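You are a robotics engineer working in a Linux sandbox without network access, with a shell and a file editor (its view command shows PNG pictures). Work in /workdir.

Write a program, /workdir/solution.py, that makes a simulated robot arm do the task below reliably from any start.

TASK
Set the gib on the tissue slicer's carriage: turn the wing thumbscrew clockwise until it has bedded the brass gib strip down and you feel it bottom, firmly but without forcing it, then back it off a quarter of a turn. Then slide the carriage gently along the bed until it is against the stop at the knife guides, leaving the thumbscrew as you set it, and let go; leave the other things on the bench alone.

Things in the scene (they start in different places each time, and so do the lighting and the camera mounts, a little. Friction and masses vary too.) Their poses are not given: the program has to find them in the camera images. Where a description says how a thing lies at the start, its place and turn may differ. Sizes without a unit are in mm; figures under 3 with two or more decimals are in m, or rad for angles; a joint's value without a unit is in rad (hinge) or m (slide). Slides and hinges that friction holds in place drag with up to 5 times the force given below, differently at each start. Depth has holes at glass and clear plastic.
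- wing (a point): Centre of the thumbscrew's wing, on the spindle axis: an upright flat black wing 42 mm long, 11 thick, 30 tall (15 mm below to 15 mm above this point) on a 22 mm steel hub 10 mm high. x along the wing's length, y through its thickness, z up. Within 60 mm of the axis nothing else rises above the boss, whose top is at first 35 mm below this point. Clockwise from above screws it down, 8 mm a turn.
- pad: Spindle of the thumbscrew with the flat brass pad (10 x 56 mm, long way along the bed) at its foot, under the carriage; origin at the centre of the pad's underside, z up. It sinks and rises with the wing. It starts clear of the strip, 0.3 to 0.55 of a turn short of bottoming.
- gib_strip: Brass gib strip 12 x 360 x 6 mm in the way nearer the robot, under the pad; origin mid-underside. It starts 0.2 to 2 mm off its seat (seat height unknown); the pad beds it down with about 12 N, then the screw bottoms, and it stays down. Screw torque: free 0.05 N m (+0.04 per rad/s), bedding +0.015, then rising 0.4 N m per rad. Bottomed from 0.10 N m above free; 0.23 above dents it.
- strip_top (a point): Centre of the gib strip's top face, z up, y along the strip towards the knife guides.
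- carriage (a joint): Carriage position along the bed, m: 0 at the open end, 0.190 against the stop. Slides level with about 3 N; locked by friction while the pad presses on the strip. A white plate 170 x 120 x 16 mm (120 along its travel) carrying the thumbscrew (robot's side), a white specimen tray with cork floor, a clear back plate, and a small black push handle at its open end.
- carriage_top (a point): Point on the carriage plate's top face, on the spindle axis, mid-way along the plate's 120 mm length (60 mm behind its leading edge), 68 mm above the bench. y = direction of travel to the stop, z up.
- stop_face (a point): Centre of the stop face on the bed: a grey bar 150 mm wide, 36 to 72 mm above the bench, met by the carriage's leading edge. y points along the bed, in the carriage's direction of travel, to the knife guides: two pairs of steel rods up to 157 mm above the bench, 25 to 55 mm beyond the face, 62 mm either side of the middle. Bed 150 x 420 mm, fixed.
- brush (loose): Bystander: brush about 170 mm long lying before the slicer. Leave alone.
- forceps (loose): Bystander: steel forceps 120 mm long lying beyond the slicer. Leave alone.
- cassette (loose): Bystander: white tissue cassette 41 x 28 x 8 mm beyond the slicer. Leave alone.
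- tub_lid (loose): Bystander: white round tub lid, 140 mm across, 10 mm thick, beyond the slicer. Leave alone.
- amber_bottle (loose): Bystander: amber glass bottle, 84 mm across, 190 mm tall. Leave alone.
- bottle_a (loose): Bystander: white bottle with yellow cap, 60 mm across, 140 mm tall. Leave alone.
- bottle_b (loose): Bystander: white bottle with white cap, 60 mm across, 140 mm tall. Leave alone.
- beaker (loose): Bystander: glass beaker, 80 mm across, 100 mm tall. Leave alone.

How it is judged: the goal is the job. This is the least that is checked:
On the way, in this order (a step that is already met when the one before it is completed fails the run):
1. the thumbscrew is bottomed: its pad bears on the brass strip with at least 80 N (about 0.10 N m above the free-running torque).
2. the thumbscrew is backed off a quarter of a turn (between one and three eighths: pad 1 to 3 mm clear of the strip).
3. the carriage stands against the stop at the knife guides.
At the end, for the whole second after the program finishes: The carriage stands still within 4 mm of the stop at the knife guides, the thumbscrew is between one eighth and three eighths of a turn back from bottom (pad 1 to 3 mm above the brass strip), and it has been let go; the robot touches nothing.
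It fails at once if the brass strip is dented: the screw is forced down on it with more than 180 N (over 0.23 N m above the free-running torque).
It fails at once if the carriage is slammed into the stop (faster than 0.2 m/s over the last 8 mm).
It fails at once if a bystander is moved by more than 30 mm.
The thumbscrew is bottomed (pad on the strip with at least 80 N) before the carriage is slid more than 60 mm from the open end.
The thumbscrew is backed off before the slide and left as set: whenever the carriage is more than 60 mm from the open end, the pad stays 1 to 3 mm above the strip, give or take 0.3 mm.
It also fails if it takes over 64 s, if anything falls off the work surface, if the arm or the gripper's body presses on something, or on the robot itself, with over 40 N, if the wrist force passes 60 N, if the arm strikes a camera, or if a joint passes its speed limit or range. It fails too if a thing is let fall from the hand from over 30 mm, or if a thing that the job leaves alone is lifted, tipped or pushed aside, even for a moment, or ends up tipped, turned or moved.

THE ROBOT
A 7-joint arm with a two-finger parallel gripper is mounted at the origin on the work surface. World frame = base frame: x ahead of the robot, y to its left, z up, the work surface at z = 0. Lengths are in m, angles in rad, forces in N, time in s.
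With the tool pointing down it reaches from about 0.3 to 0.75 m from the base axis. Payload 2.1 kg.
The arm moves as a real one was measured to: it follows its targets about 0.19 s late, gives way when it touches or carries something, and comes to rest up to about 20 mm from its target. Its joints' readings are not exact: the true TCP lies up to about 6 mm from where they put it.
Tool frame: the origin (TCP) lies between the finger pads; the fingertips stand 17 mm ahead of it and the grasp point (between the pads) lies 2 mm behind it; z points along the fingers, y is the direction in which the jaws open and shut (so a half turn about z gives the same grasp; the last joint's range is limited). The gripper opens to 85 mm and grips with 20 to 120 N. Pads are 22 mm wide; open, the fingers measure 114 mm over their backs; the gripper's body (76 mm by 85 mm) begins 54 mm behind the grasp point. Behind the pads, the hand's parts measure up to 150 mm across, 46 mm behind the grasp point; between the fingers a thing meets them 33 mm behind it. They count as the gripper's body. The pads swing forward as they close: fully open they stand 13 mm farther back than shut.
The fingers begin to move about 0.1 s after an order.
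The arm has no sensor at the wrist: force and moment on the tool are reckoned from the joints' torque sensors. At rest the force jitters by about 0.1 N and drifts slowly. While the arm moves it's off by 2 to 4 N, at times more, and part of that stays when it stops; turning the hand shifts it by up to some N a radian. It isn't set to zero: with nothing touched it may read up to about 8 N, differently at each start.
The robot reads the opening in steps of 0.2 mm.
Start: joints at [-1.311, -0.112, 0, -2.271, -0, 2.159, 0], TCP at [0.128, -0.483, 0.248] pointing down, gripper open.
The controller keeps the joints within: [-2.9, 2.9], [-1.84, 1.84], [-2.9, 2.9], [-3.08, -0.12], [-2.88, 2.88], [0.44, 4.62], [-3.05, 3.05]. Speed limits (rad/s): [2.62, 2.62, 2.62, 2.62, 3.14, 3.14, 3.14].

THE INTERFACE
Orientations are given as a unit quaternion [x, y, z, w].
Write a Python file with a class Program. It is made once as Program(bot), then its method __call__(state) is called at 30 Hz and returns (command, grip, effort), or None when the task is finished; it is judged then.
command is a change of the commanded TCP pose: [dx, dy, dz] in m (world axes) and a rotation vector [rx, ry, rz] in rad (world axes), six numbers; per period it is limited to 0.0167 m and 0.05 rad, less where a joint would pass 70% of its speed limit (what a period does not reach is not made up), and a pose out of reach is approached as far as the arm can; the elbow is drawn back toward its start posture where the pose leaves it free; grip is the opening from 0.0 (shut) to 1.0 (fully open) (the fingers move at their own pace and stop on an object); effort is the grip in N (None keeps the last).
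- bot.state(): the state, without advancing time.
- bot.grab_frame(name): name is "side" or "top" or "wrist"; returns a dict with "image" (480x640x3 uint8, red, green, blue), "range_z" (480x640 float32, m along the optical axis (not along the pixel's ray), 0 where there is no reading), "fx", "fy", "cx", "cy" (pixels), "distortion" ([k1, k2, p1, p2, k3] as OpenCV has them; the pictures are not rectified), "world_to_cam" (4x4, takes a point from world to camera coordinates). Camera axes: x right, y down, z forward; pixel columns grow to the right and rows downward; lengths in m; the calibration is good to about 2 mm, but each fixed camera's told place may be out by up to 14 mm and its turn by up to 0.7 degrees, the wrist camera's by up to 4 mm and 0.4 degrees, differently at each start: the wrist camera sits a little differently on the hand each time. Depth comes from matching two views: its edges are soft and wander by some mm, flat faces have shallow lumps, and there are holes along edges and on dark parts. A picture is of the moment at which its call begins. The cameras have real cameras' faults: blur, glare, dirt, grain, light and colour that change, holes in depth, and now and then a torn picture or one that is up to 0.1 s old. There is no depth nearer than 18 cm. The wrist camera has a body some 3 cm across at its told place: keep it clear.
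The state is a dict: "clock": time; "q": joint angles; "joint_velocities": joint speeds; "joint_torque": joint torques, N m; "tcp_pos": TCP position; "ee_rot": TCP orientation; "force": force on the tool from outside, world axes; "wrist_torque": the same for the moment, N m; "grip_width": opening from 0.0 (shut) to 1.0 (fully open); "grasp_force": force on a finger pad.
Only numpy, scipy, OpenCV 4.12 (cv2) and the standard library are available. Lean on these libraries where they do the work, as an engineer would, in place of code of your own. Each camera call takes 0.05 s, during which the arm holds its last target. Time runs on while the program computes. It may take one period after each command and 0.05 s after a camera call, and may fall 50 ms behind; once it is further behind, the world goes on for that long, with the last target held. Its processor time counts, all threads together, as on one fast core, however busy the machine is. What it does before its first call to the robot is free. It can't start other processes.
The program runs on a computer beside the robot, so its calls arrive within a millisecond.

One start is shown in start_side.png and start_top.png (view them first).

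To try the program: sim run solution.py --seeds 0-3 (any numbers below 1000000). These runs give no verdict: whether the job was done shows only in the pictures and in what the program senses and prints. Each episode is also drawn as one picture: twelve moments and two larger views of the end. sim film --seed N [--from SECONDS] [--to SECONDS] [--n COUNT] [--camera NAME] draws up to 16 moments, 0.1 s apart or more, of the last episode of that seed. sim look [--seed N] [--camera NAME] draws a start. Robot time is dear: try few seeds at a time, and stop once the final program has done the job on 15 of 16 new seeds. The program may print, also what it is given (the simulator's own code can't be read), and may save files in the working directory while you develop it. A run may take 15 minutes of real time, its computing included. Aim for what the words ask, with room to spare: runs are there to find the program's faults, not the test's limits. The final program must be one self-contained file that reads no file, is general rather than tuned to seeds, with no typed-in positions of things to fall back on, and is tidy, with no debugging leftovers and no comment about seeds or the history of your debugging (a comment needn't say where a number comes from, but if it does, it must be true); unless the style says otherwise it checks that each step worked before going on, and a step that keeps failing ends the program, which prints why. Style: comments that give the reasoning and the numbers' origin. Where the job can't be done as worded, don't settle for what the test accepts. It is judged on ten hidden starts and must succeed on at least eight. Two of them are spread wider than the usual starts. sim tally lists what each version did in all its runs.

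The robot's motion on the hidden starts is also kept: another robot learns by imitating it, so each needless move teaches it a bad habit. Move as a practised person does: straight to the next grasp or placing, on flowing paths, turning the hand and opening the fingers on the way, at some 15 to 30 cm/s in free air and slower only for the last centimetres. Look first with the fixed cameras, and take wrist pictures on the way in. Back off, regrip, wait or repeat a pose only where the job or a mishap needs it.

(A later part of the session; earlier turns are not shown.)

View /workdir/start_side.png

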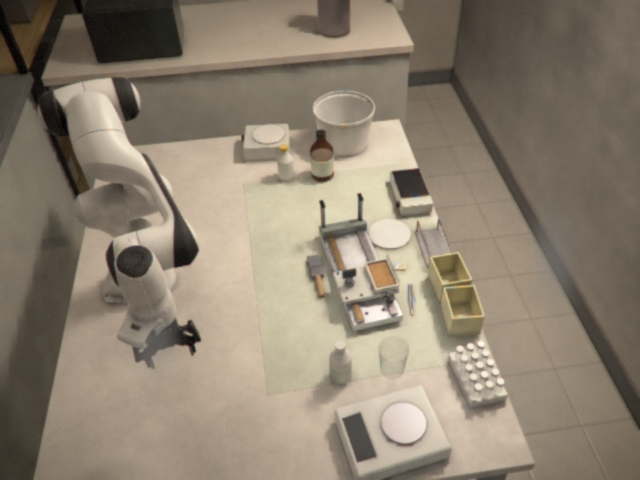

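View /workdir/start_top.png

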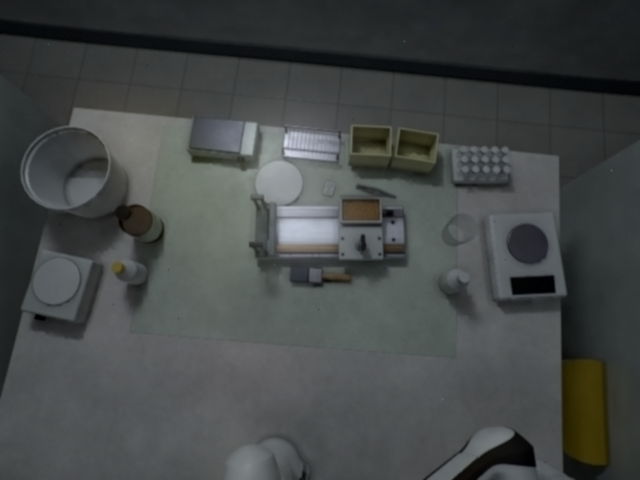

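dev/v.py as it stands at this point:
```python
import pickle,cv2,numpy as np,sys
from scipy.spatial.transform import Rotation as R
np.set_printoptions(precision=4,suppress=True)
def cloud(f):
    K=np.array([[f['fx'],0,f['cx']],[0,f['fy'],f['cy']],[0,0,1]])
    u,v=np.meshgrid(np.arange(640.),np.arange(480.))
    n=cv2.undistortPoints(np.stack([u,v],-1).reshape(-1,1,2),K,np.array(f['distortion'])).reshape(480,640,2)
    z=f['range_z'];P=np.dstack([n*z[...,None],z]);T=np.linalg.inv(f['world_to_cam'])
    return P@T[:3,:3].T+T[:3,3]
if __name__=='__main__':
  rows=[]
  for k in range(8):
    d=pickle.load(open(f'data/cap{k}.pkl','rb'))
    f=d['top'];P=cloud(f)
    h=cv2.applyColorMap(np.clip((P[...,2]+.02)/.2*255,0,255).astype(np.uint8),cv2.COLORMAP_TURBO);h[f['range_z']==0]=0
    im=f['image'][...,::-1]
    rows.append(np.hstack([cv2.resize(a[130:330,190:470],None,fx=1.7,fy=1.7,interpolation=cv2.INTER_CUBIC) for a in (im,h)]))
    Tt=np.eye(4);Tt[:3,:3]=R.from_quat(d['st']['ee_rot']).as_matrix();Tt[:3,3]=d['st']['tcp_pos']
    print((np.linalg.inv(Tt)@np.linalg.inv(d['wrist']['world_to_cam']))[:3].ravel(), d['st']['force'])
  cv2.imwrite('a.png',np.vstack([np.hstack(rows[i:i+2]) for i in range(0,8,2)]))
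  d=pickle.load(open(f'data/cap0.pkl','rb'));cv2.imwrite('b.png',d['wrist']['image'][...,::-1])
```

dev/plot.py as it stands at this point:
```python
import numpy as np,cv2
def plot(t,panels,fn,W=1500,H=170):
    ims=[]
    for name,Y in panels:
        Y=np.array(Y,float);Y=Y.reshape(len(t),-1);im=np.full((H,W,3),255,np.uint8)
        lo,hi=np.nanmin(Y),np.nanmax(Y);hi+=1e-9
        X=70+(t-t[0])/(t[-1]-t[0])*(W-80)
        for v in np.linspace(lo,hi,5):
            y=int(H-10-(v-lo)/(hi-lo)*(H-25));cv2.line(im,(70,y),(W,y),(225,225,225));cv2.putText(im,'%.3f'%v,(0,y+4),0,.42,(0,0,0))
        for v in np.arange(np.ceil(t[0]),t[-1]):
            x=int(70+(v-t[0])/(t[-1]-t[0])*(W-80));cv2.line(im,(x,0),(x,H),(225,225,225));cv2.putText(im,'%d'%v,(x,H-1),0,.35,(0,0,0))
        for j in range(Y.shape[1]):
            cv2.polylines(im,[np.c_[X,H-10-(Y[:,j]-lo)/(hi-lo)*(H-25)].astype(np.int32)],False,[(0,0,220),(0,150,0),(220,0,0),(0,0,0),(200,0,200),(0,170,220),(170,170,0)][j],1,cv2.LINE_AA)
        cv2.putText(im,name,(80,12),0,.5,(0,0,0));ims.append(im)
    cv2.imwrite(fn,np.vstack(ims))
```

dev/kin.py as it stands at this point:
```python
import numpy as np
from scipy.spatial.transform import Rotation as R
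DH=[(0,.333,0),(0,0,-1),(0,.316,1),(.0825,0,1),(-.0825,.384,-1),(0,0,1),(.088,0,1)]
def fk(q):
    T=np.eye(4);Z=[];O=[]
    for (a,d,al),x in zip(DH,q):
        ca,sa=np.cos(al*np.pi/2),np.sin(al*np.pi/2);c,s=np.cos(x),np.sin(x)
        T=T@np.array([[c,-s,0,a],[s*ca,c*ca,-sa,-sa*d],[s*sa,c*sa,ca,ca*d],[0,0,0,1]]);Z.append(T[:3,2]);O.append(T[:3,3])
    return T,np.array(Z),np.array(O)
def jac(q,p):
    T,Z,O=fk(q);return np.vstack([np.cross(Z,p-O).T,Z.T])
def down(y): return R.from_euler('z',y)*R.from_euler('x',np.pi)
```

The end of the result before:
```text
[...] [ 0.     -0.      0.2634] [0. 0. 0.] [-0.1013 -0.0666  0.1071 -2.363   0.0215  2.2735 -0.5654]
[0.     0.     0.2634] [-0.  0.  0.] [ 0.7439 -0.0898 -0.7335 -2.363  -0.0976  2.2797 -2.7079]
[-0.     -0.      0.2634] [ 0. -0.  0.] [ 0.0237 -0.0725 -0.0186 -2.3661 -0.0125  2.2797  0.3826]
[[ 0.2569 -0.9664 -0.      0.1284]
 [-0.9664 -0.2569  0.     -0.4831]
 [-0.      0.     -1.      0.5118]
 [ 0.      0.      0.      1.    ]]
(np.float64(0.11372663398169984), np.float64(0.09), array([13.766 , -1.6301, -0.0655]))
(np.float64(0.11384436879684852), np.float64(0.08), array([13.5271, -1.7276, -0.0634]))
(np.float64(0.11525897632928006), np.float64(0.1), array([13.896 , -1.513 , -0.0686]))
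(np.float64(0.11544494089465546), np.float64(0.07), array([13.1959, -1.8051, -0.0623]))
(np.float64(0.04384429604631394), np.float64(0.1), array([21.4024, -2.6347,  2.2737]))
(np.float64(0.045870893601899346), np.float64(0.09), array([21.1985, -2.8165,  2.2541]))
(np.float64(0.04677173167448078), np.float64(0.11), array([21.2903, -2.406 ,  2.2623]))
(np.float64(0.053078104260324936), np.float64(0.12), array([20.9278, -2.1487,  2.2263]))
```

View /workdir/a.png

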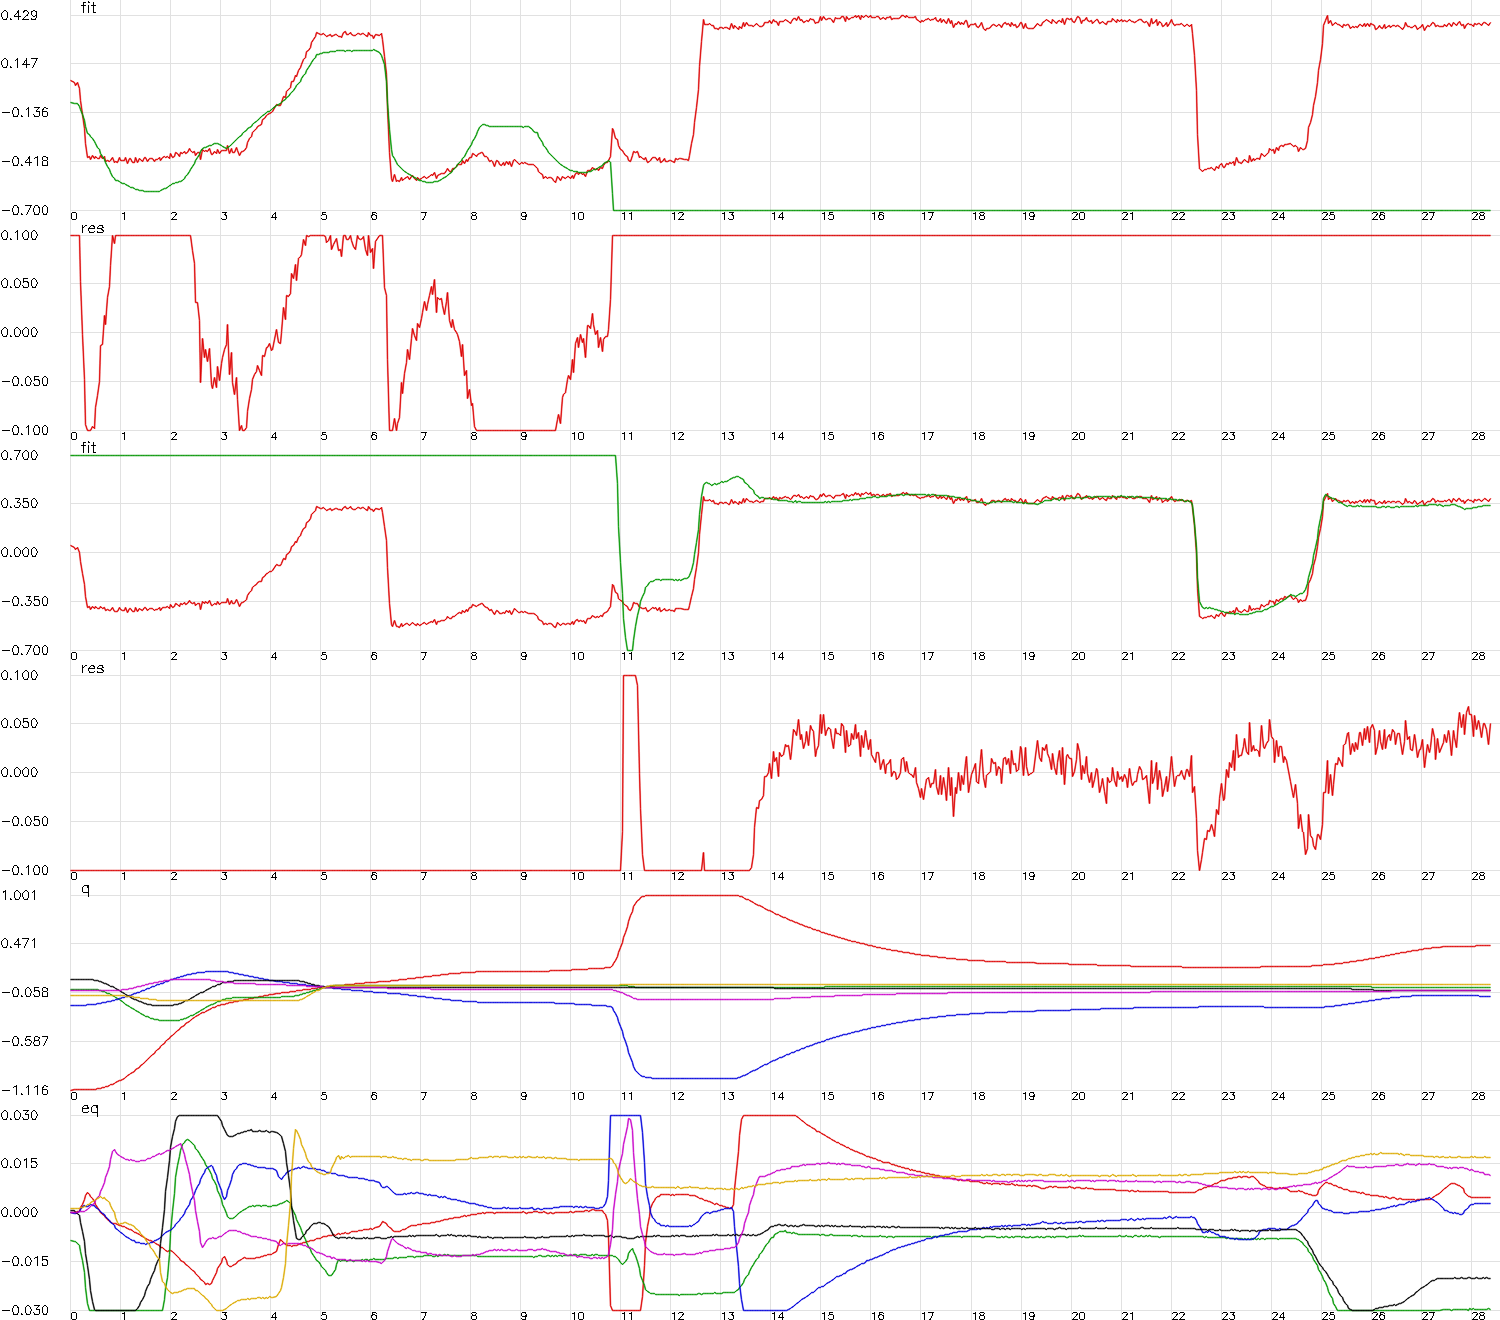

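```bash
cd /workdir; cat > dev/p5.py <<'E'
import sys;sys.path.insert(0,'dev')
from v import *;from plot import plot;from kin import *
log,fr=pickle.load(open('data/e1_0.pkl','rb'))
g=lambda k:np.array([l[k] for l in log]);t=g('clock');Rq=R.from_quat(g('ee_rot'));Rm=Rq.as_matrix()
F=g('force');M=g('wrist_torque');tau=g('joint_torque');q=g('q');qd=g('joint_velocities');cy=g('cy');cp=g('cp');p=g('tcp_pos')
J=np.array([jac(a,b) for a,b in zip(q,p)]);Ji=np.linalg.pinv(J);V=np.einsum('nij,nj->ni',J,qd);z=Rm[:,:,2]
fr_=tau[:,6]+(M*z).sum(1)
P=[]
for lo,hi in((0.2,10.5),(13,28),):
  m=(t>lo)&(t<hi);best=[]
  for d in np.arange(0.04,.14,.005):
    c=np.array([np.interp(t-d,t,x) for x in np.c_[cp,cy].T]).T
    e=np.c_[c[:,:3]-p,(down(c[:,3])*Rq.inv()).as_rotvec()];eq=np.einsum('nij,nj->ni',Ji,e)
    A=np.c_[eq[:,6],(e[:,3:]*z).sum(1),qd[:,6],(V[:,3:]*z).sum(1),np.gradient(qd[:,6],t),np.ones(len(t))];c=np.linalg.lstsq(A[m],fr_[m],rcond=None)[0];best.append(((fr_-A@c)[m].std(),d,c,A@c,eq))
  for b in sorted(best,key=lambda b:b[0])[:4]:print(b[:3])
  b=min(best,key=lambda b:b[0])
  P+=[('fit',np.c_[fr_,np.clip(b[3],-.7,.7)]),('res',np.clip(fr_-b[3],-.1,.1))]
plot(t,P,'a.png',H=220)
E
python3 dev/p5.py
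```

View /workdir/a.png

```text
(np.float64(0.015149080613966335), np.float64(0.09499999999999997), array([ 9.6918, 15.9488, -1.2627, -2.1025, -0.0101,  0.0734]))
(np.float64(0.01584373539671976), np.float64(0.08999999999999997), array([ 9.4915, 16.1641, -1.2896, -2.2031, -0.0288,  0.0765]))
(np.float64(0.016270431942592138), np.float64(0.09999999999999998), array([10.0101, 15.5563, -1.2417, -1.9876,  0.0086,  0.0685]))
(np.float64(0.018002619005087248), np.float64(0.10499999999999998), array([10.2947, 15.1811, -1.2145, -1.8758,  0.0234,  0.0644]))
(np.float64(0.016833806099182624), np.float64(0.09499999999999997), array([ 9.8537, 13.3419, -1.0854, -1.9379,  0.0132,  2.419 ]))
(np.float64(0.017016513210930347), np.float64(0.08999999999999997), array([ 9.7813, 13.4086, -1.1239, -2.0139, -0.0036,  2.4181]))
(np.float64(0.017277138571029842), np.float64(0.09999999999999998), array([ 9.9267, 13.2555, -1.0453, -1.8606,  0.03  ,  2.418 ]))
(np.float64(0.017804565754096162), np.float64(0.08499999999999998), array([ 9.7088, 13.4566, -1.1607, -2.0887, -0.0203,  2.4155]))
```

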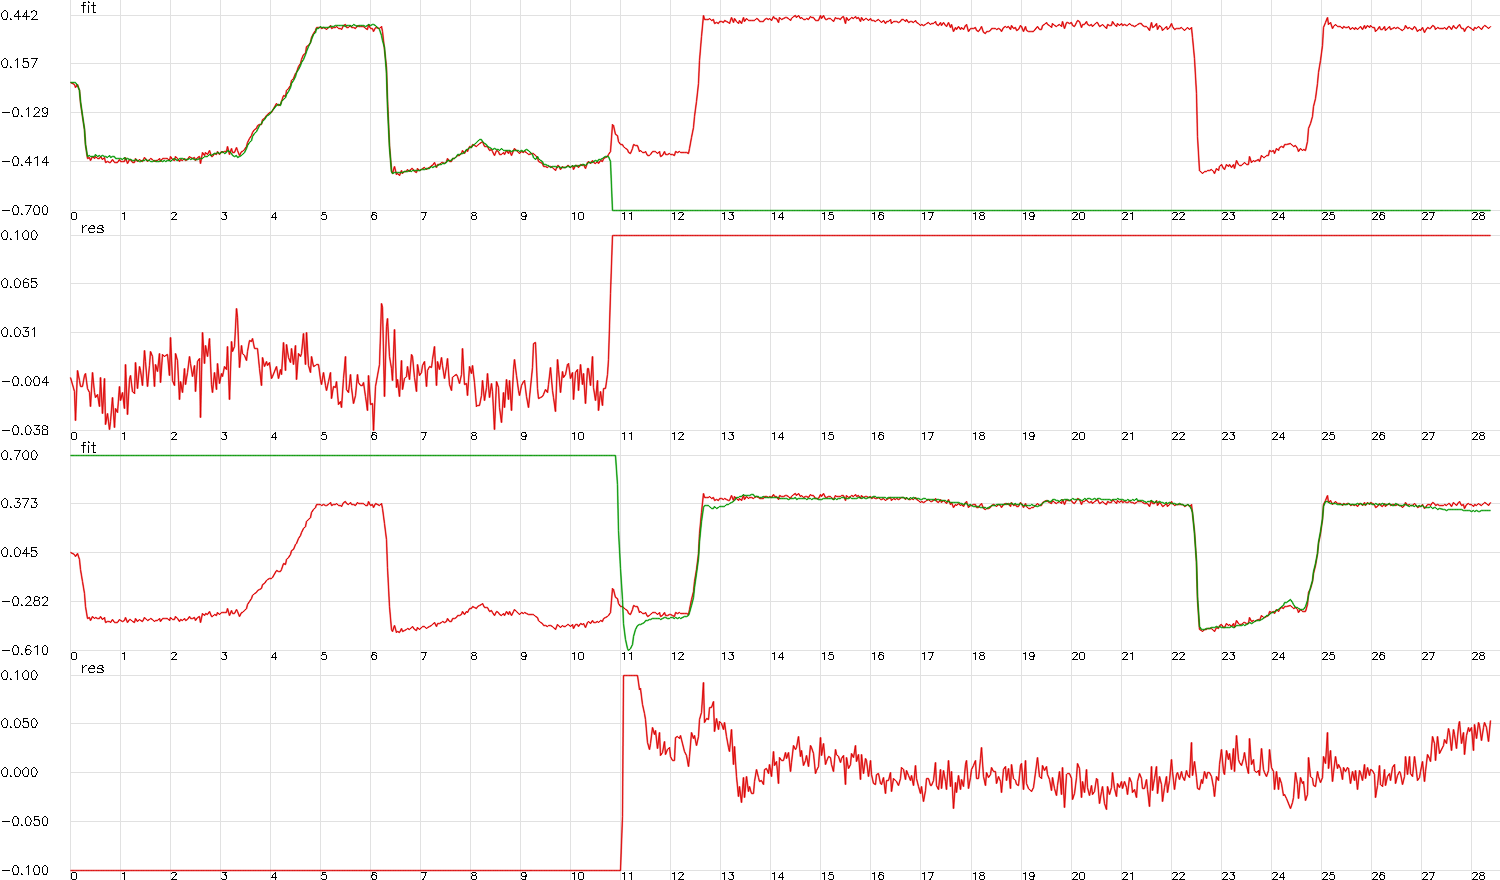

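```bash
cd /workdir; cat > solution.py <<'E'
"""Draft"""
import cv2
import numpy as np
from scipy.optimize import least_squares
from scipy.spatial.transform import Rotation
from scipy.special import expit

DT = 1 / 30
MAX_STEP, MAX_TURN = 0.0165, 0.049
LAG = 0.19
JAW_SPAN = 0.085
TCP_OFFSET = 0.2634
DH = [(0, 0.333, 0), (0, 0, -1), (0, 0.316, 1), (0.0825, 0, 1),
      (-0.0825, 0.384, -1), (0, 0, 1), (0.088, 0, 1)]

WING_LENGTH, WING_THICK, WING_HALF_HEIGHT = 0.042, 0.011, 0.015
PITCH = 0.008 / (2 * np.pi)
PLATE_HEIGHT = 0.068
TRAVEL = 0.190
SPINDLE_X = -0.050
SCREW_STIFFNESS = 0.4


class Failure(Exception):
    pass


def heading(angle):
    return np.array([np.cos(angle), np.sin(angle)])


def wrap(angle, period=2 * np.pi):
    return (angle + period / 2) % period - period / 2


def smoothstep(x):
    x = np.clip(x, 0, 1)
    return x * x * (3 - 2 * x)


def point_cloud(frame, stride=1):
    v, u = np.nonzero(frame["range_z"][::stride, ::stride] > 0)
    v, u = v * stride, u * stride
    if len(u) == 0:
        return np.empty((0, 3))
    z = frame["range_z"][v, u][:, None]
    K = np.array([[frame["fx"], 0, frame["cx"]], [0, frame["fy"], frame["cy"]], [0, 0, 1]])
    rays = cv2.undistortPoints(np.c_[u, v].astype(np.float32)[:, None], K,
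                               np.asarray(frame["distortion"], float))[:, 0]
    to_world = np.linalg.inv(frame["world_to_cam"])
    return np.c_[rays * z, z] @ to_world[:3, :3].T + to_world[:3, 3]


def heights_over_plane(points, guess, bands):
    basis = np.c_[points[:, :2], np.ones(len(points))]
    height = points[:, 2] - guess
    for band in bands:
        on = np.abs(height) < band
        if on.sum() < 100:
            return None
        height = points[:, 2] - basis @ np.linalg.lstsq(basis[on], points[on, 2], rcond=None)[0]
    return height


def in_frame(xy, origin, angle):
    return ((xy - origin) @ np.array([heading(angle), heading(angle + np.pi / 2)]).T).T


def slicer_heights(x, y, carriage, soft=0.002):
    def band(u, low, high):
        return expit((u - low) / soft) - expit((u - high) / soft)
    bed = band(x, -0.075, 0.075) * (0.036 * band(y, -0.362, 0.058)
                                    + 0.035 * band(y, 0, 0.020) + 0.012 * band(y, 0.020, 0.058))
    rails = 0.011 * band(np.abs(x), 0.038, 0.062) * band(y, -0.362, 0)
    front = carriage - TRAVEL
    plate = band(x, -0.085, 0.085) * band(y, front - 0.120, front)
    return (bed + rails) * (1 - plate) + plate * (PLATE_HEIGHT + 0.009 * expit((x - 0.008) / soft))


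def find_slicer(frame):
    points = point_cloud(frame)
    corner, size, cell = np.array([0.1, -0.65]), np.array([0.9, 1.3]), 0.01
    points = points[np.all((points[:, :2] > corner) & (points[:, :2] < corner + size), axis=1)]
    height = heights_over_plane(points, 0, (0.03, 0.012, 0.005))
    if height is None:
        return None
    xy = points[:, :2]
    shape = np.ceil(size / cell).astype(int) + 1
    index = np.ravel_multi_index(((xy - corner) / cell).astype(int).T, shape)
    count = np.bincount(index, minlength=shape.prod())
    grid = np.bincount(index, np.clip(height, 0, 0.08), shape.prod()) / np.maximum(count, 1)
    grid = grid.reshape(shape).astype(np.float32)

    half, middle = 23, 0.152
    offsets = np.mgrid[-half:half + 1, -half:half + 1].reshape(2, -1).T * cell
    best = (np.inf,)
    for angle in np.radians(np.arange(-88, 89, 4)):
        x, y = in_frame(offsets, 0, angle)
        template = slicer_heights(x, y - middle, 0.02).reshape(2 * half + 1, -1).astype(np.float32)
        mask = ((np.abs(x) < 0.11) & (np.abs(y) < 0.23)).reshape(template.shape).astype(np.float32)
        cost = cv2.matchTemplate(grid, template, cv2.TM_SQDIFF, mask=mask) / mask.sum()
        at = np.unravel_index(cost.argmin(), cost.shape)
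        if cost[at] < best[0]:
            centre = corner + (np.array(at) + half + 0.5) * cell
            best = (cost[at], centre + middle * heading(angle + np.pi / 2), angle)
    _, stop, angle = best

    x, y = in_frame(xy, stop, angle)
    near = (np.abs(x) < 0.10) & (y > -0.38) & (y < 0.07)
    xy, height = xy[near], height[near]
    fit = least_squares(lambda p: slicer_heights(*in_frame(xy[::2], p[:2], p[2]), p[3]) - height[::2],
                        [*stop, angle, 0.02], loss="soft_l1", f_scale=0.004,
                        x_scale=[1, 1, 8, 1], ftol=1e-4, max_nfev=20)
    if np.median(np.abs(fit.fun)) > 0.005:
        return None
    stop, angle, carriage = fit.x[:2], fit.x[2], fit.x[3]
    along = heading(angle + np.pi / 2)
    spindle = stop + SPINDLE_X * heading(angle) + (carriage - TRAVEL - 0.060) * along
    wing = xy[(np.linalg.norm(xy - spindle, axis=1) < 0.035) & (height > PLATE_HEIGHT + 0.035)]
    wing_angle = long_axis(wing) if len(wing) >= 12 else angle
    return dict(spindle=spindle, along=along, to_go=TRAVEL - carriage, wing_angle=wing_angle,
                res=np.median(np.abs(fit.fun)), angle=angle, wxy=wing.mean(0)-spindle)


def long_axis(xy):
    x, y = np.linalg.eigh(np.cov(xy.T))[1][:, 1]
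    return np.arctan2(y, x)


def find_wing(frame, guess):
    points = point_cloud(frame, stride=2)
    points = points[np.linalg.norm(points[:, :2] - guess, axis=1) < 0.05]
    if len(points) < 300:
        return None
    plate = np.median(points[:, 2])
    raised = points[points[:, 2] > plate + 0.040]
    if len(raised) < 60:
        return None
    top = np.percentile(raised[:, 2], 85)
    xy = raised[np.abs(raised[:, 2] - top) < 0.006, :2]
    angle = long_axis(xy)
    low, high = np.percentile(in_frame(xy, 0, angle), [1, 99], axis=1)
    length, thick = high - low
    if abs(length - WING_LENGTH) > 0.008 or abs(thick - WING_THICK) > 0.006:
        return None
    u, v = (low + high) / 2
    return np.r_[u * heading(angle) + v * heading(angle + np.pi / 2), top - WING_HALF_HEIGHT, angle]


def jacobian(q, tcp):
    link, axes, origins = np.eye(4), [], []
    for (a, d, twist), angle in zip(DH, q):
        ca, sa = heading(twist * np.pi / 2)
        c, s = heading(angle)
        link = link @ np.array([[c, -s, 0, a], [s * ca, c * ca, -sa, -sa * d],
                                [s * sa, c * sa, ca, ca * d], [0, 0, 0, 1]])
        axes.append(link[:3, 2])
        origins.append(link[:3, 3])
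    return np.vstack([np.cross(axes, tcp - np.array(origins)).T, np.transpose(axes)])


def orientation(yaw, tilt):
    return Rotation.from_rotvec([*tilt, 0]) * Rotation.from_euler("xz", [np.pi, yaw])


class Arm:
    def __init__(self, state):
        self.yaw = 0.0
        self.sense(state)
        self.grip = 1.0
        self.ref = np.r_[self.pos, self.yaw, 0, 0]
        self.trim = np.zeros(6)
        self.sent = self.ref.copy()
        self.history = [(self.now - DT, self.ref.copy(), self.sent.copy())]

    def sense(self, state):
        self.state, self.now, self.pos = state, state["clock"], np.array(state["tcp_pos"])
        self.rot = Rotation.from_quat(state["ee_rot"])
        x, _, self.axis = self.rot.as_matrix().T
        self.yaw += wrap(np.arctan2(x[1], x[0]) - self.yaw)
        self.pose = np.r_[self.pos, self.yaw, self.axis[1], -self.axis[0]]
        self.width = state["grip_width"] * JAW_SPAN

    def past(self, delay):
        times, refs, sent = zip(*self.history[-12:])
        return np.array([np.interp(self.now - delay, times, column)
                         for column in np.c_[refs, sent].T]).reshape(2, 6)

    def correct(self, gain=3.5):
        self.trim += gain * DT * (self.past(LAG)[0] - self.pose)
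        self.trim = np.clip(self.trim, -np.array([.025] * 3 + [.06] * 3), [.025] * 3 + [.06] * 3)

    def command(self):
        step = self.ref + self.trim - self.sent
        step[:3] *= min(1, MAX_STEP / max(np.linalg.norm(step[:3]), 1e-9))
        step[3:] *= min(1, MAX_TURN / max(np.linalg.norm(step[3:]), 1e-9))
        before = orientation(self.sent[3], self.sent[4:])
        self.sent = self.sent + step
        turn = (orientation(self.sent[3], self.sent[4:]) * before.inv()).as_rotvec()
        self.history.append((self.now, self.ref.copy(), self.sent))
        return np.r_[step[:3], turn], self.grip, 70.0

    def twist(self):
        state = self.state
        target = self.past(0.095)[1]
        error = np.r_[target[:3] - self.pos, (orientation(target[3], target[4:]) * self.rot.inv()).as_rotvec()]
        J, speeds = jacobian(state["q"], self.pos), np.asarray(state["joint_velocities"])
        servo = (10 * (np.linalg.pinv(J) @ error)[6] + 15 * error[3:] @ self.axis
                 - 1.2 * speeds[6] - 2.0 * (J[3:] @ speeds) @ self.axis)
        friction = state["joint_torque"][6] + np.dot(state["wrist_torque"], self.axis)
        return servo - friction


class Program:
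    def __init__(self, bot):
        self.bot, self.arm = bot, None
        self.script = self.run()

    def __call__(self, state):
        if self.arm is None:
            self.arm = Arm(state)
        self.arm.sense(state)
        try:
            next(self.script)
        except StopIteration:
            return None
        return self.arm.command()

    def run(self):
        self.phase='look'
        slicer = self.survey()
        print(slicer)
        yield
        self.phase='approach'
        yield from self.approach(slicer)
        self.phase='grip'
        yield from self.take_hold()
        self.phase='tighten'
        yield from self.tighten()
        self.phase='end'

    def survey(self):
        for _ in range(4):
            slicer = find_slicer(self.bot.grab_frame("top"))
            if slicer is not None:
                return slicer
        raise Failure("the top camera does not show the slicer")

    def approach(self, slicer):
        arm = self.arm
        spindle = slicer["spindle"]
        bearing = np.arctan2(spindle[1], spindle[0])
        yaw = bearing + 1.9 + wrap(slicer["wing_angle"] + np.pi / 2 - bearing - 1.9, np.pi)
        first = np.r_[spindle, 0.119, yaw]
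        self.span = WING_LENGTH
        start = arm.ref[:4].copy()
        distance = np.linalg.norm(first[:2] - start[:2])
        cross = max(distance / 0.28, abs(yaw - start[3]) / 1.3) + 0.6
        sink_from, sink = cross - 0.6, 1.7
        goal, shift, sights, t, last_look = first.copy(), np.zeros(4), [], 0, -1
        while t < sink_from + sink:
            t += DT
            way = ramp(t, cross, 0.6)
            arm.ref[:4] = start + way * (first - start)
            arm.ref[2] = start[2] + (first[2] - start[2]) * smoothstep((t - sink_from) / sink)
            shift += (goal - first - shift) * 0.2
            arm.ref[:4] += shift
            arm.grip = 1 - smoothstep(t / cross) * (1 - (self.span + 0.024) / JAW_SPAN)
            arm.correct()
            if t > cross - 0.1 and arm.pos[2] > 0.175 and t > last_look + 0.12:
                last_look = t
                wing = find_wing(self.bot.grab_frame("wrist"), spindle)
                print('%.2f' % t, arm.pos.round(4), wing)
                if wing is not None:
                    sights.append(np.r_[wing[:2], wing[2] + 0.005, yaw + wrap(wing[3] + np.pi / 2 - yaw, np.pi)])
                    goal = np.median(sights, axis=0)
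            yield
        for _ in range(30):
            arm.correct()
            miss = arm.ref - arm.pose
            if np.linalg.norm(miss[:2]) < 0.001 and abs(miss[2]) < 0.003:
                break
            yield
        print('miss', miss.round(4), _)

    def take_hold(self):
        arm = self.arm
        arm.grip = 0.0
        for _ in range(20):
            yield
        print('width', arm.width, arm.state['grasp_force'], (arm.pose - arm.ref).round(4))

    def tighten(self):
        arm = self.arm
        origin, speed = arm.yaw, 0.0
        angles, torques = [], []
        while True:
            turned = origin - arm.yaw
            angles.append(turned)
            torques.append(arm.twist())
            a, m = np.array(angles), np.array(torques)
            if turned > 1.75:
                base = np.median(m[(a > turned - 0.6) & (a < turned - 0.25)])
                if np.mean(m[-3:]) - base > 0.085 or turned > 3.9:
                    break
            wanted = 1.1 if origin - arm.ref[3] < 0.85 else 0.45
            speed += np.clip(wanted - speed, -3 * DT, 3 * DT)
            arm.ref[3] -= speed * DT
            arm.ref[2] -= speed * DT * PITCH
            yield
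        print('stop at', turned, base)
        for _ in range(25):
            yield
        self.bot.grab_frame("wrist")
        y0 = arm.ref[3]
        for i in range(50):
            arm.ref[3] = y0 + 1.9 * ramp((i + 1) * DT, 50 * DT, 0.3)
            yield
        for _ in range(15):
            yield
        self.bot.grab_frame("wrist")


def ramp(t, duration, blend):
    def travelled(u):
        x = np.clip(u / blend, 0, 1)
        return blend * (x ** 3 - x ** 4 / 2) + max(u - blend, 0)
    t = min(t, duration)
    return (travelled(t) - travelled(t - duration + blend)) / (duration - blend)
E
cat > dev/tail.py <<'E'

import pickle, os, time
_Base = Program
class _Bot:
    def __init__(s,b,o): s.b,s.o=b,o
    def state(s): return s.b.state()
    def grab_frame(s,n):
        st=s.b.state();f=s.b.grab_frame(n);s.o.fr.append((n,st,f));return f
class Program(_Base):
    def __init__(s,bot):
        s.fr=[];s.log=[];s.raw=_Bot(bot,s);_Base.__init__(s,s.raw)
    def __call__(s,st):
        r=_Base.__call__(s,st);a=s.arm
        g=s.script;names=[]
        while g is not None and g.gi_frame is not None: names.append(g.gi_code.co_name);g=g.gi_yieldfrom
        s.log.append(dict(st,ref=a.ref.copy(),sent=a.sent.copy(),pose=a.pose.copy(),tw=a.twist(),ph='/'.join(names[1:])))
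        if len(s.log)>2:
            if s.log[-2]['ph'].endswith('take_hold') and not s.log[-1]['ph'].endswith('take_hold') and SNAP: s.raw.grab_frame('wrist')
        if r is None:
            s.raw.grab_frame('top');s.raw.grab_frame('wrist')
            k=len([f for f in os.listdir('/workdir/data') if f.startswith('r')]);print('log',k)
            pickle.dump((s.log,s.fr),open(f'/workdir/data/r{k}.pkl','wb'))
        return r
SNAP=True
E
cat > dev/run.sh <<'E'
cd /workdir; cat solution.py dev/tail.py > dev/w.py; sim run dev/w.py --seeds $1
E
cat > dev/t1.py <<'E'
import sys,time,pickle,numpy as np;sys.path.insert(0,'.');import solution as S
np.set_printoptions(precision=4,suppress=True)
for k in range(8):
    d=pickle.load(open(f'data/cap{k}.pkl','rb'))
    for n in('top','top2'):
        t=time.process_time();r=S.find_slicer(d[n]);print(k,round(time.process_time()-t,3),r and {a:np.round(b,4).tolist() for a,b in r.items()})
log,fr=pickle.load(open('data/e1_0.pkl','rb'))
for st,f in fr: t=time.process_time();print(S.find_wing(f,np.array([.488,.003])),time.process_time()-t)
E
OMP_NUM_THREADS=1 python3 dev/t1.py
```

```text
0 0.203 {'spindle': [0.489, 0.0038], 'along': [-0.2602, 0.9655], 'to_go': 0.1525, 'wing_angle': -2.8141, 'res': 0.0025, 'angle': 0.2633, 'wxy': [-0.0001, -0.002]}
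0 0.206 {'spindle': [0.4899, 0.0044], 'along': [-0.2638, 0.9646], 'to_go': 0.1526, 'wing_angle': -2.8363, 'res': 0.0026, 'angle': 0.267, 'wxy': [-0.0012, -0.0022]}
1 0.192 {'spindle': [0.4144, -0.1683], 'along': [0.236, 0.9717], 'to_go': 0.1547, 'wing_angle': 2.9431, 'res': 0.0025, 'angle': -0.2383, 'wxy': [-0.0003, 0.0023]}
1 0.18 {'spindle': [0.4138, -0.1695], 'along': [0.2359, 0.9718], 'to_go': 0.1562, 'wing_angle': 2.9386, 'res': 0.0025, 'angle': -0.2381, 'wxy': [0.0009, 0.0021]}
2 0.17 {'spindle': [0.4696, -0.1383], 'along': [-0.0558, 0.9984], 'to_go': 0.1547, 'wing_angle': -3.0283, 'res': 0.0026, 'angle': 0.0558, 'wxy': [-0.0014, 0.0034]}
2 0.185 {'spindle': [0.47, -0.139], 'along': [-0.06, 0.9982], 'to_go': 0.1552, 'wing_angle': -3.0974, 'res': 0.0025, 'angle': 0.06, 'wxy': [-0.0001, 0.0043]}
3 0.184 {'spindle': [0.4614, -0.1086], 'along': [0.2785, 0.9605], 'to_go': 0.1787, 'wing_angle': 2.7695, 'res': 0.0024, 'angle': -0.2822, 'wxy': [-0.001, 0.0016]}
3 0.192 {'spindle': [0.4607, -0.1086], 'along': [0.2771, 0.9608], 'to_go': 0.1789, 'wing_angle': 2.8494, 'res': 0.0024, 'angle': -0.2808, 'wxy': [-0.0024, 0.0017]}
4 0.172 {'spindle': [0.5581, 0.0671], 'along': [-0.3165, 0.9486], 'to_go': 0.1653, 'wing_angle': -2.7575, 'res': 0.0028, 'angle': 0.322, 'wxy': [-0.0025, -0.0011]}
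4 0.16 {'spindle': [0.5573, 0.068], 'along': [-0.3135, 0.9496], 'to_go': 0.1638, 'wing_angle': -2.8092, 'res': 0.0028, 'angle': 0.3188, 'wxy': [-0.003, -0.0025]}
5 0.191 {'spindle': [0.4819, -0.2602], 'along': [-0.001, 1.0], 'to_go': 0.1879, 'wing_angle': 3.026, 'res': 0.0027, 'angle': 0.001, 'wxy': [-0.0028, 0.0045]}
5 0.187 {'spindle': [0.4822, -0.26], 'along': [-0.0041, 1.0], 'to_go': 0.1879, 'wing_angle': 2.9724, 'res': 0.0027, 'angle': 0.0041, 'wxy': [-0.0029, 0.0046]}
6 0.176 {'spindle': [0.469, -0.0375], 'along': [0.0817, 0.9967], 'to_go': 0.1579, 'wing_angle': 3.0041, 'res': 0.0024, 'angle': -0.0818, 'wxy': [-0.0042, 0.0021]}
6 0.153 {'spindle': [0.4691, -0.0376], 'along': [0.083, 0.9966], 'to_go': 0.1581, 'wing_angle': 3.0015, 'res': 0.0025, 'angle': -0.0831, 'wxy': [-0.0025, 0.0007]}
7 0.195 {'spindle': [0.4892, -0.151], 'along': [-0.1761, 0.9844], 'to_go': 0.1751, 'wing_angle': -2.9173, 'res': 0.0026, 'angle': 0.177, 'wxy': [-0.0034, 0.0025]}
7 0.193 {'spindle': [0.4898, -0.1503], 'along': [-0.175, 0.9846], 'to_go': 0.1747, 'wing_angle': -2.7542, 'res': 0.0025, 'angle': 0.1759, 'wxy': [-0.0064, -0.0003]}
[ 0.4871  0.0016  0.119  -2.8651] 0.011274503000000102
[ 0.4857  0.003   0.1188 -2.8488] 0.006854858000000075
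[ 0.4847  0.0016  0.1186 -2.8352] 0.008133359999999978
[ 0.4854  0.0002  0.119  -2.8556] 0.01252579400000009
[ 0.4867  0.0024  0.1187 -2.8515] 0.009840441000000144
[ 0.4863  0.0032  0.1187 -2.8493] 0.007478918999999973
None 0.007443458000000014
```

```bash
cd /workdir; bash dev/run.sh 0; cat > dev/pl.py <<'E'
import sys;sys.path.insert(0,'dev')
from v import *;from plot import plot
log,fr=pickle.load(open(f'data/r{sys.argv[1]}.pkl','rb'))
t0=float(sys.argv[2]) if len(sys.argv)>2 else 0
log=[l for l in log if l['clock']>=t0]
g=lambda k:np.array([l[k] for l in log]);t=g('clock');ref=g('ref');pose=g('pose');sent=g('sent')
err=pose-np.array([np.interp(t-.19,t,x) for x in ref.T]).T
Rm=R.from_quat(g('ee_rot')).as_matrix();Ft=np.einsum('nji,nj->ni',Rm,g('force'));Mt=np.einsum('nji,nj->ni',Rm,g('wrist_torque'))
print([(round(l['clock'],2),l['ph']) for i,l in enumerate(log) if i==0 or l['ph']!=log[i-1]['ph']])
plot(t,[('speed',np.c_[np.linalg.norm(np.gradient(pose[:,:3],t,axis=0),axis=1),pose[:,2]]),('err',err[:,:3]),('rot err',err[:,3:]),('q7, qd7',np.c_[g('q')[:,6],g('joint_velocities')[:,6]]),('twist',np.clip(g('tw'),-.6,.6)),('Mz tool, fric',np.c_[-Mt[:,2],g('joint_torque')[:,6]+Mt[:,2]]),('F',g('force')),('w',np.c_[g('grip_width')*85,g('grasp_force')])],'a.png',H=185)
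ims=[f['image'][...,::-1] for n,s,f in fr if n=='wrist'];ims=ims[:1]+ims[-5:]
while len(ims)<6: ims.append(ims[0]*0)
cv2.imwrite('b.png',np.vstack([np.hstack(ims[:3]),np.hstack(ims[3:])]))
E
python3 dev/pl.py 0
```

View /workdir/a.png

View /workdir/b.png

```text
seed 0: ran (17.63 s, 0.15 s of it while the program computed)
  peaks (forces smoothed over 0.04 s; joint_speed as a share of its limit): {'wrist_N': 14.03, 'joint_speed': 0.45}
  printed:
    {'spindle': array([0.48965101, 0.00420023]), 'along': array([-0.26443737,  0.96440286]), 'to_go': np.float64(0.1518156101358895), 'wing_angle': np.float64(-2.807888454839153), 'res': np.float64(0.0025266877255129697), 'angle': np.float64(0.26762047584354864), 'wxy': array([-0.00138908, -0.00050081])}
    3.00 [0.4871 0.0019 0.2318] [ 4.84698779e-01  1.36682651e-03  1.18737272e-01 -2.83188972e+00]
    3.13 [0.4952 0.0099 0.2167] [ 4.84801000e-01  1.38915724e-03  1.18471316e-01 -2.84066062e+00]
    3.27 [0.4975 0.0076 0.2056] [ 4.84771557e-01  1.97853748e-03  1.18393059e-01 -2.85052650e+00]
    3.40 [0.4952 0.0026 0.195 ] [ 4.84128093e-01  1.63817553e-03  1.18319042e-01 -2.85414235e+00]
    3.53 [ 0.4896 -0.0006  0.1816] [ 4.84137272e-01  1.57902891e-03  1.18514921e-01 -2.83589717e+00]
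    miss [-0.0034 -0.      0.0014  0.0048  0.0015  0.0074] 29
    width 0.04035509367681499 77.86333322525024 [ 0.0006 -0.001   0.0006 -0.0044 -0.0048  0.0004]
    stop at 3.413141087766024 0.1412999086639181
    log 0
seed 0 drawn, picture: /workdir/pics/film_10_0.png
1 run
[(0.0, ''), (0.23, 'approach'), (5.68, 'take_hold'), (6.35, 'tighten'), (16.18, '')]
```

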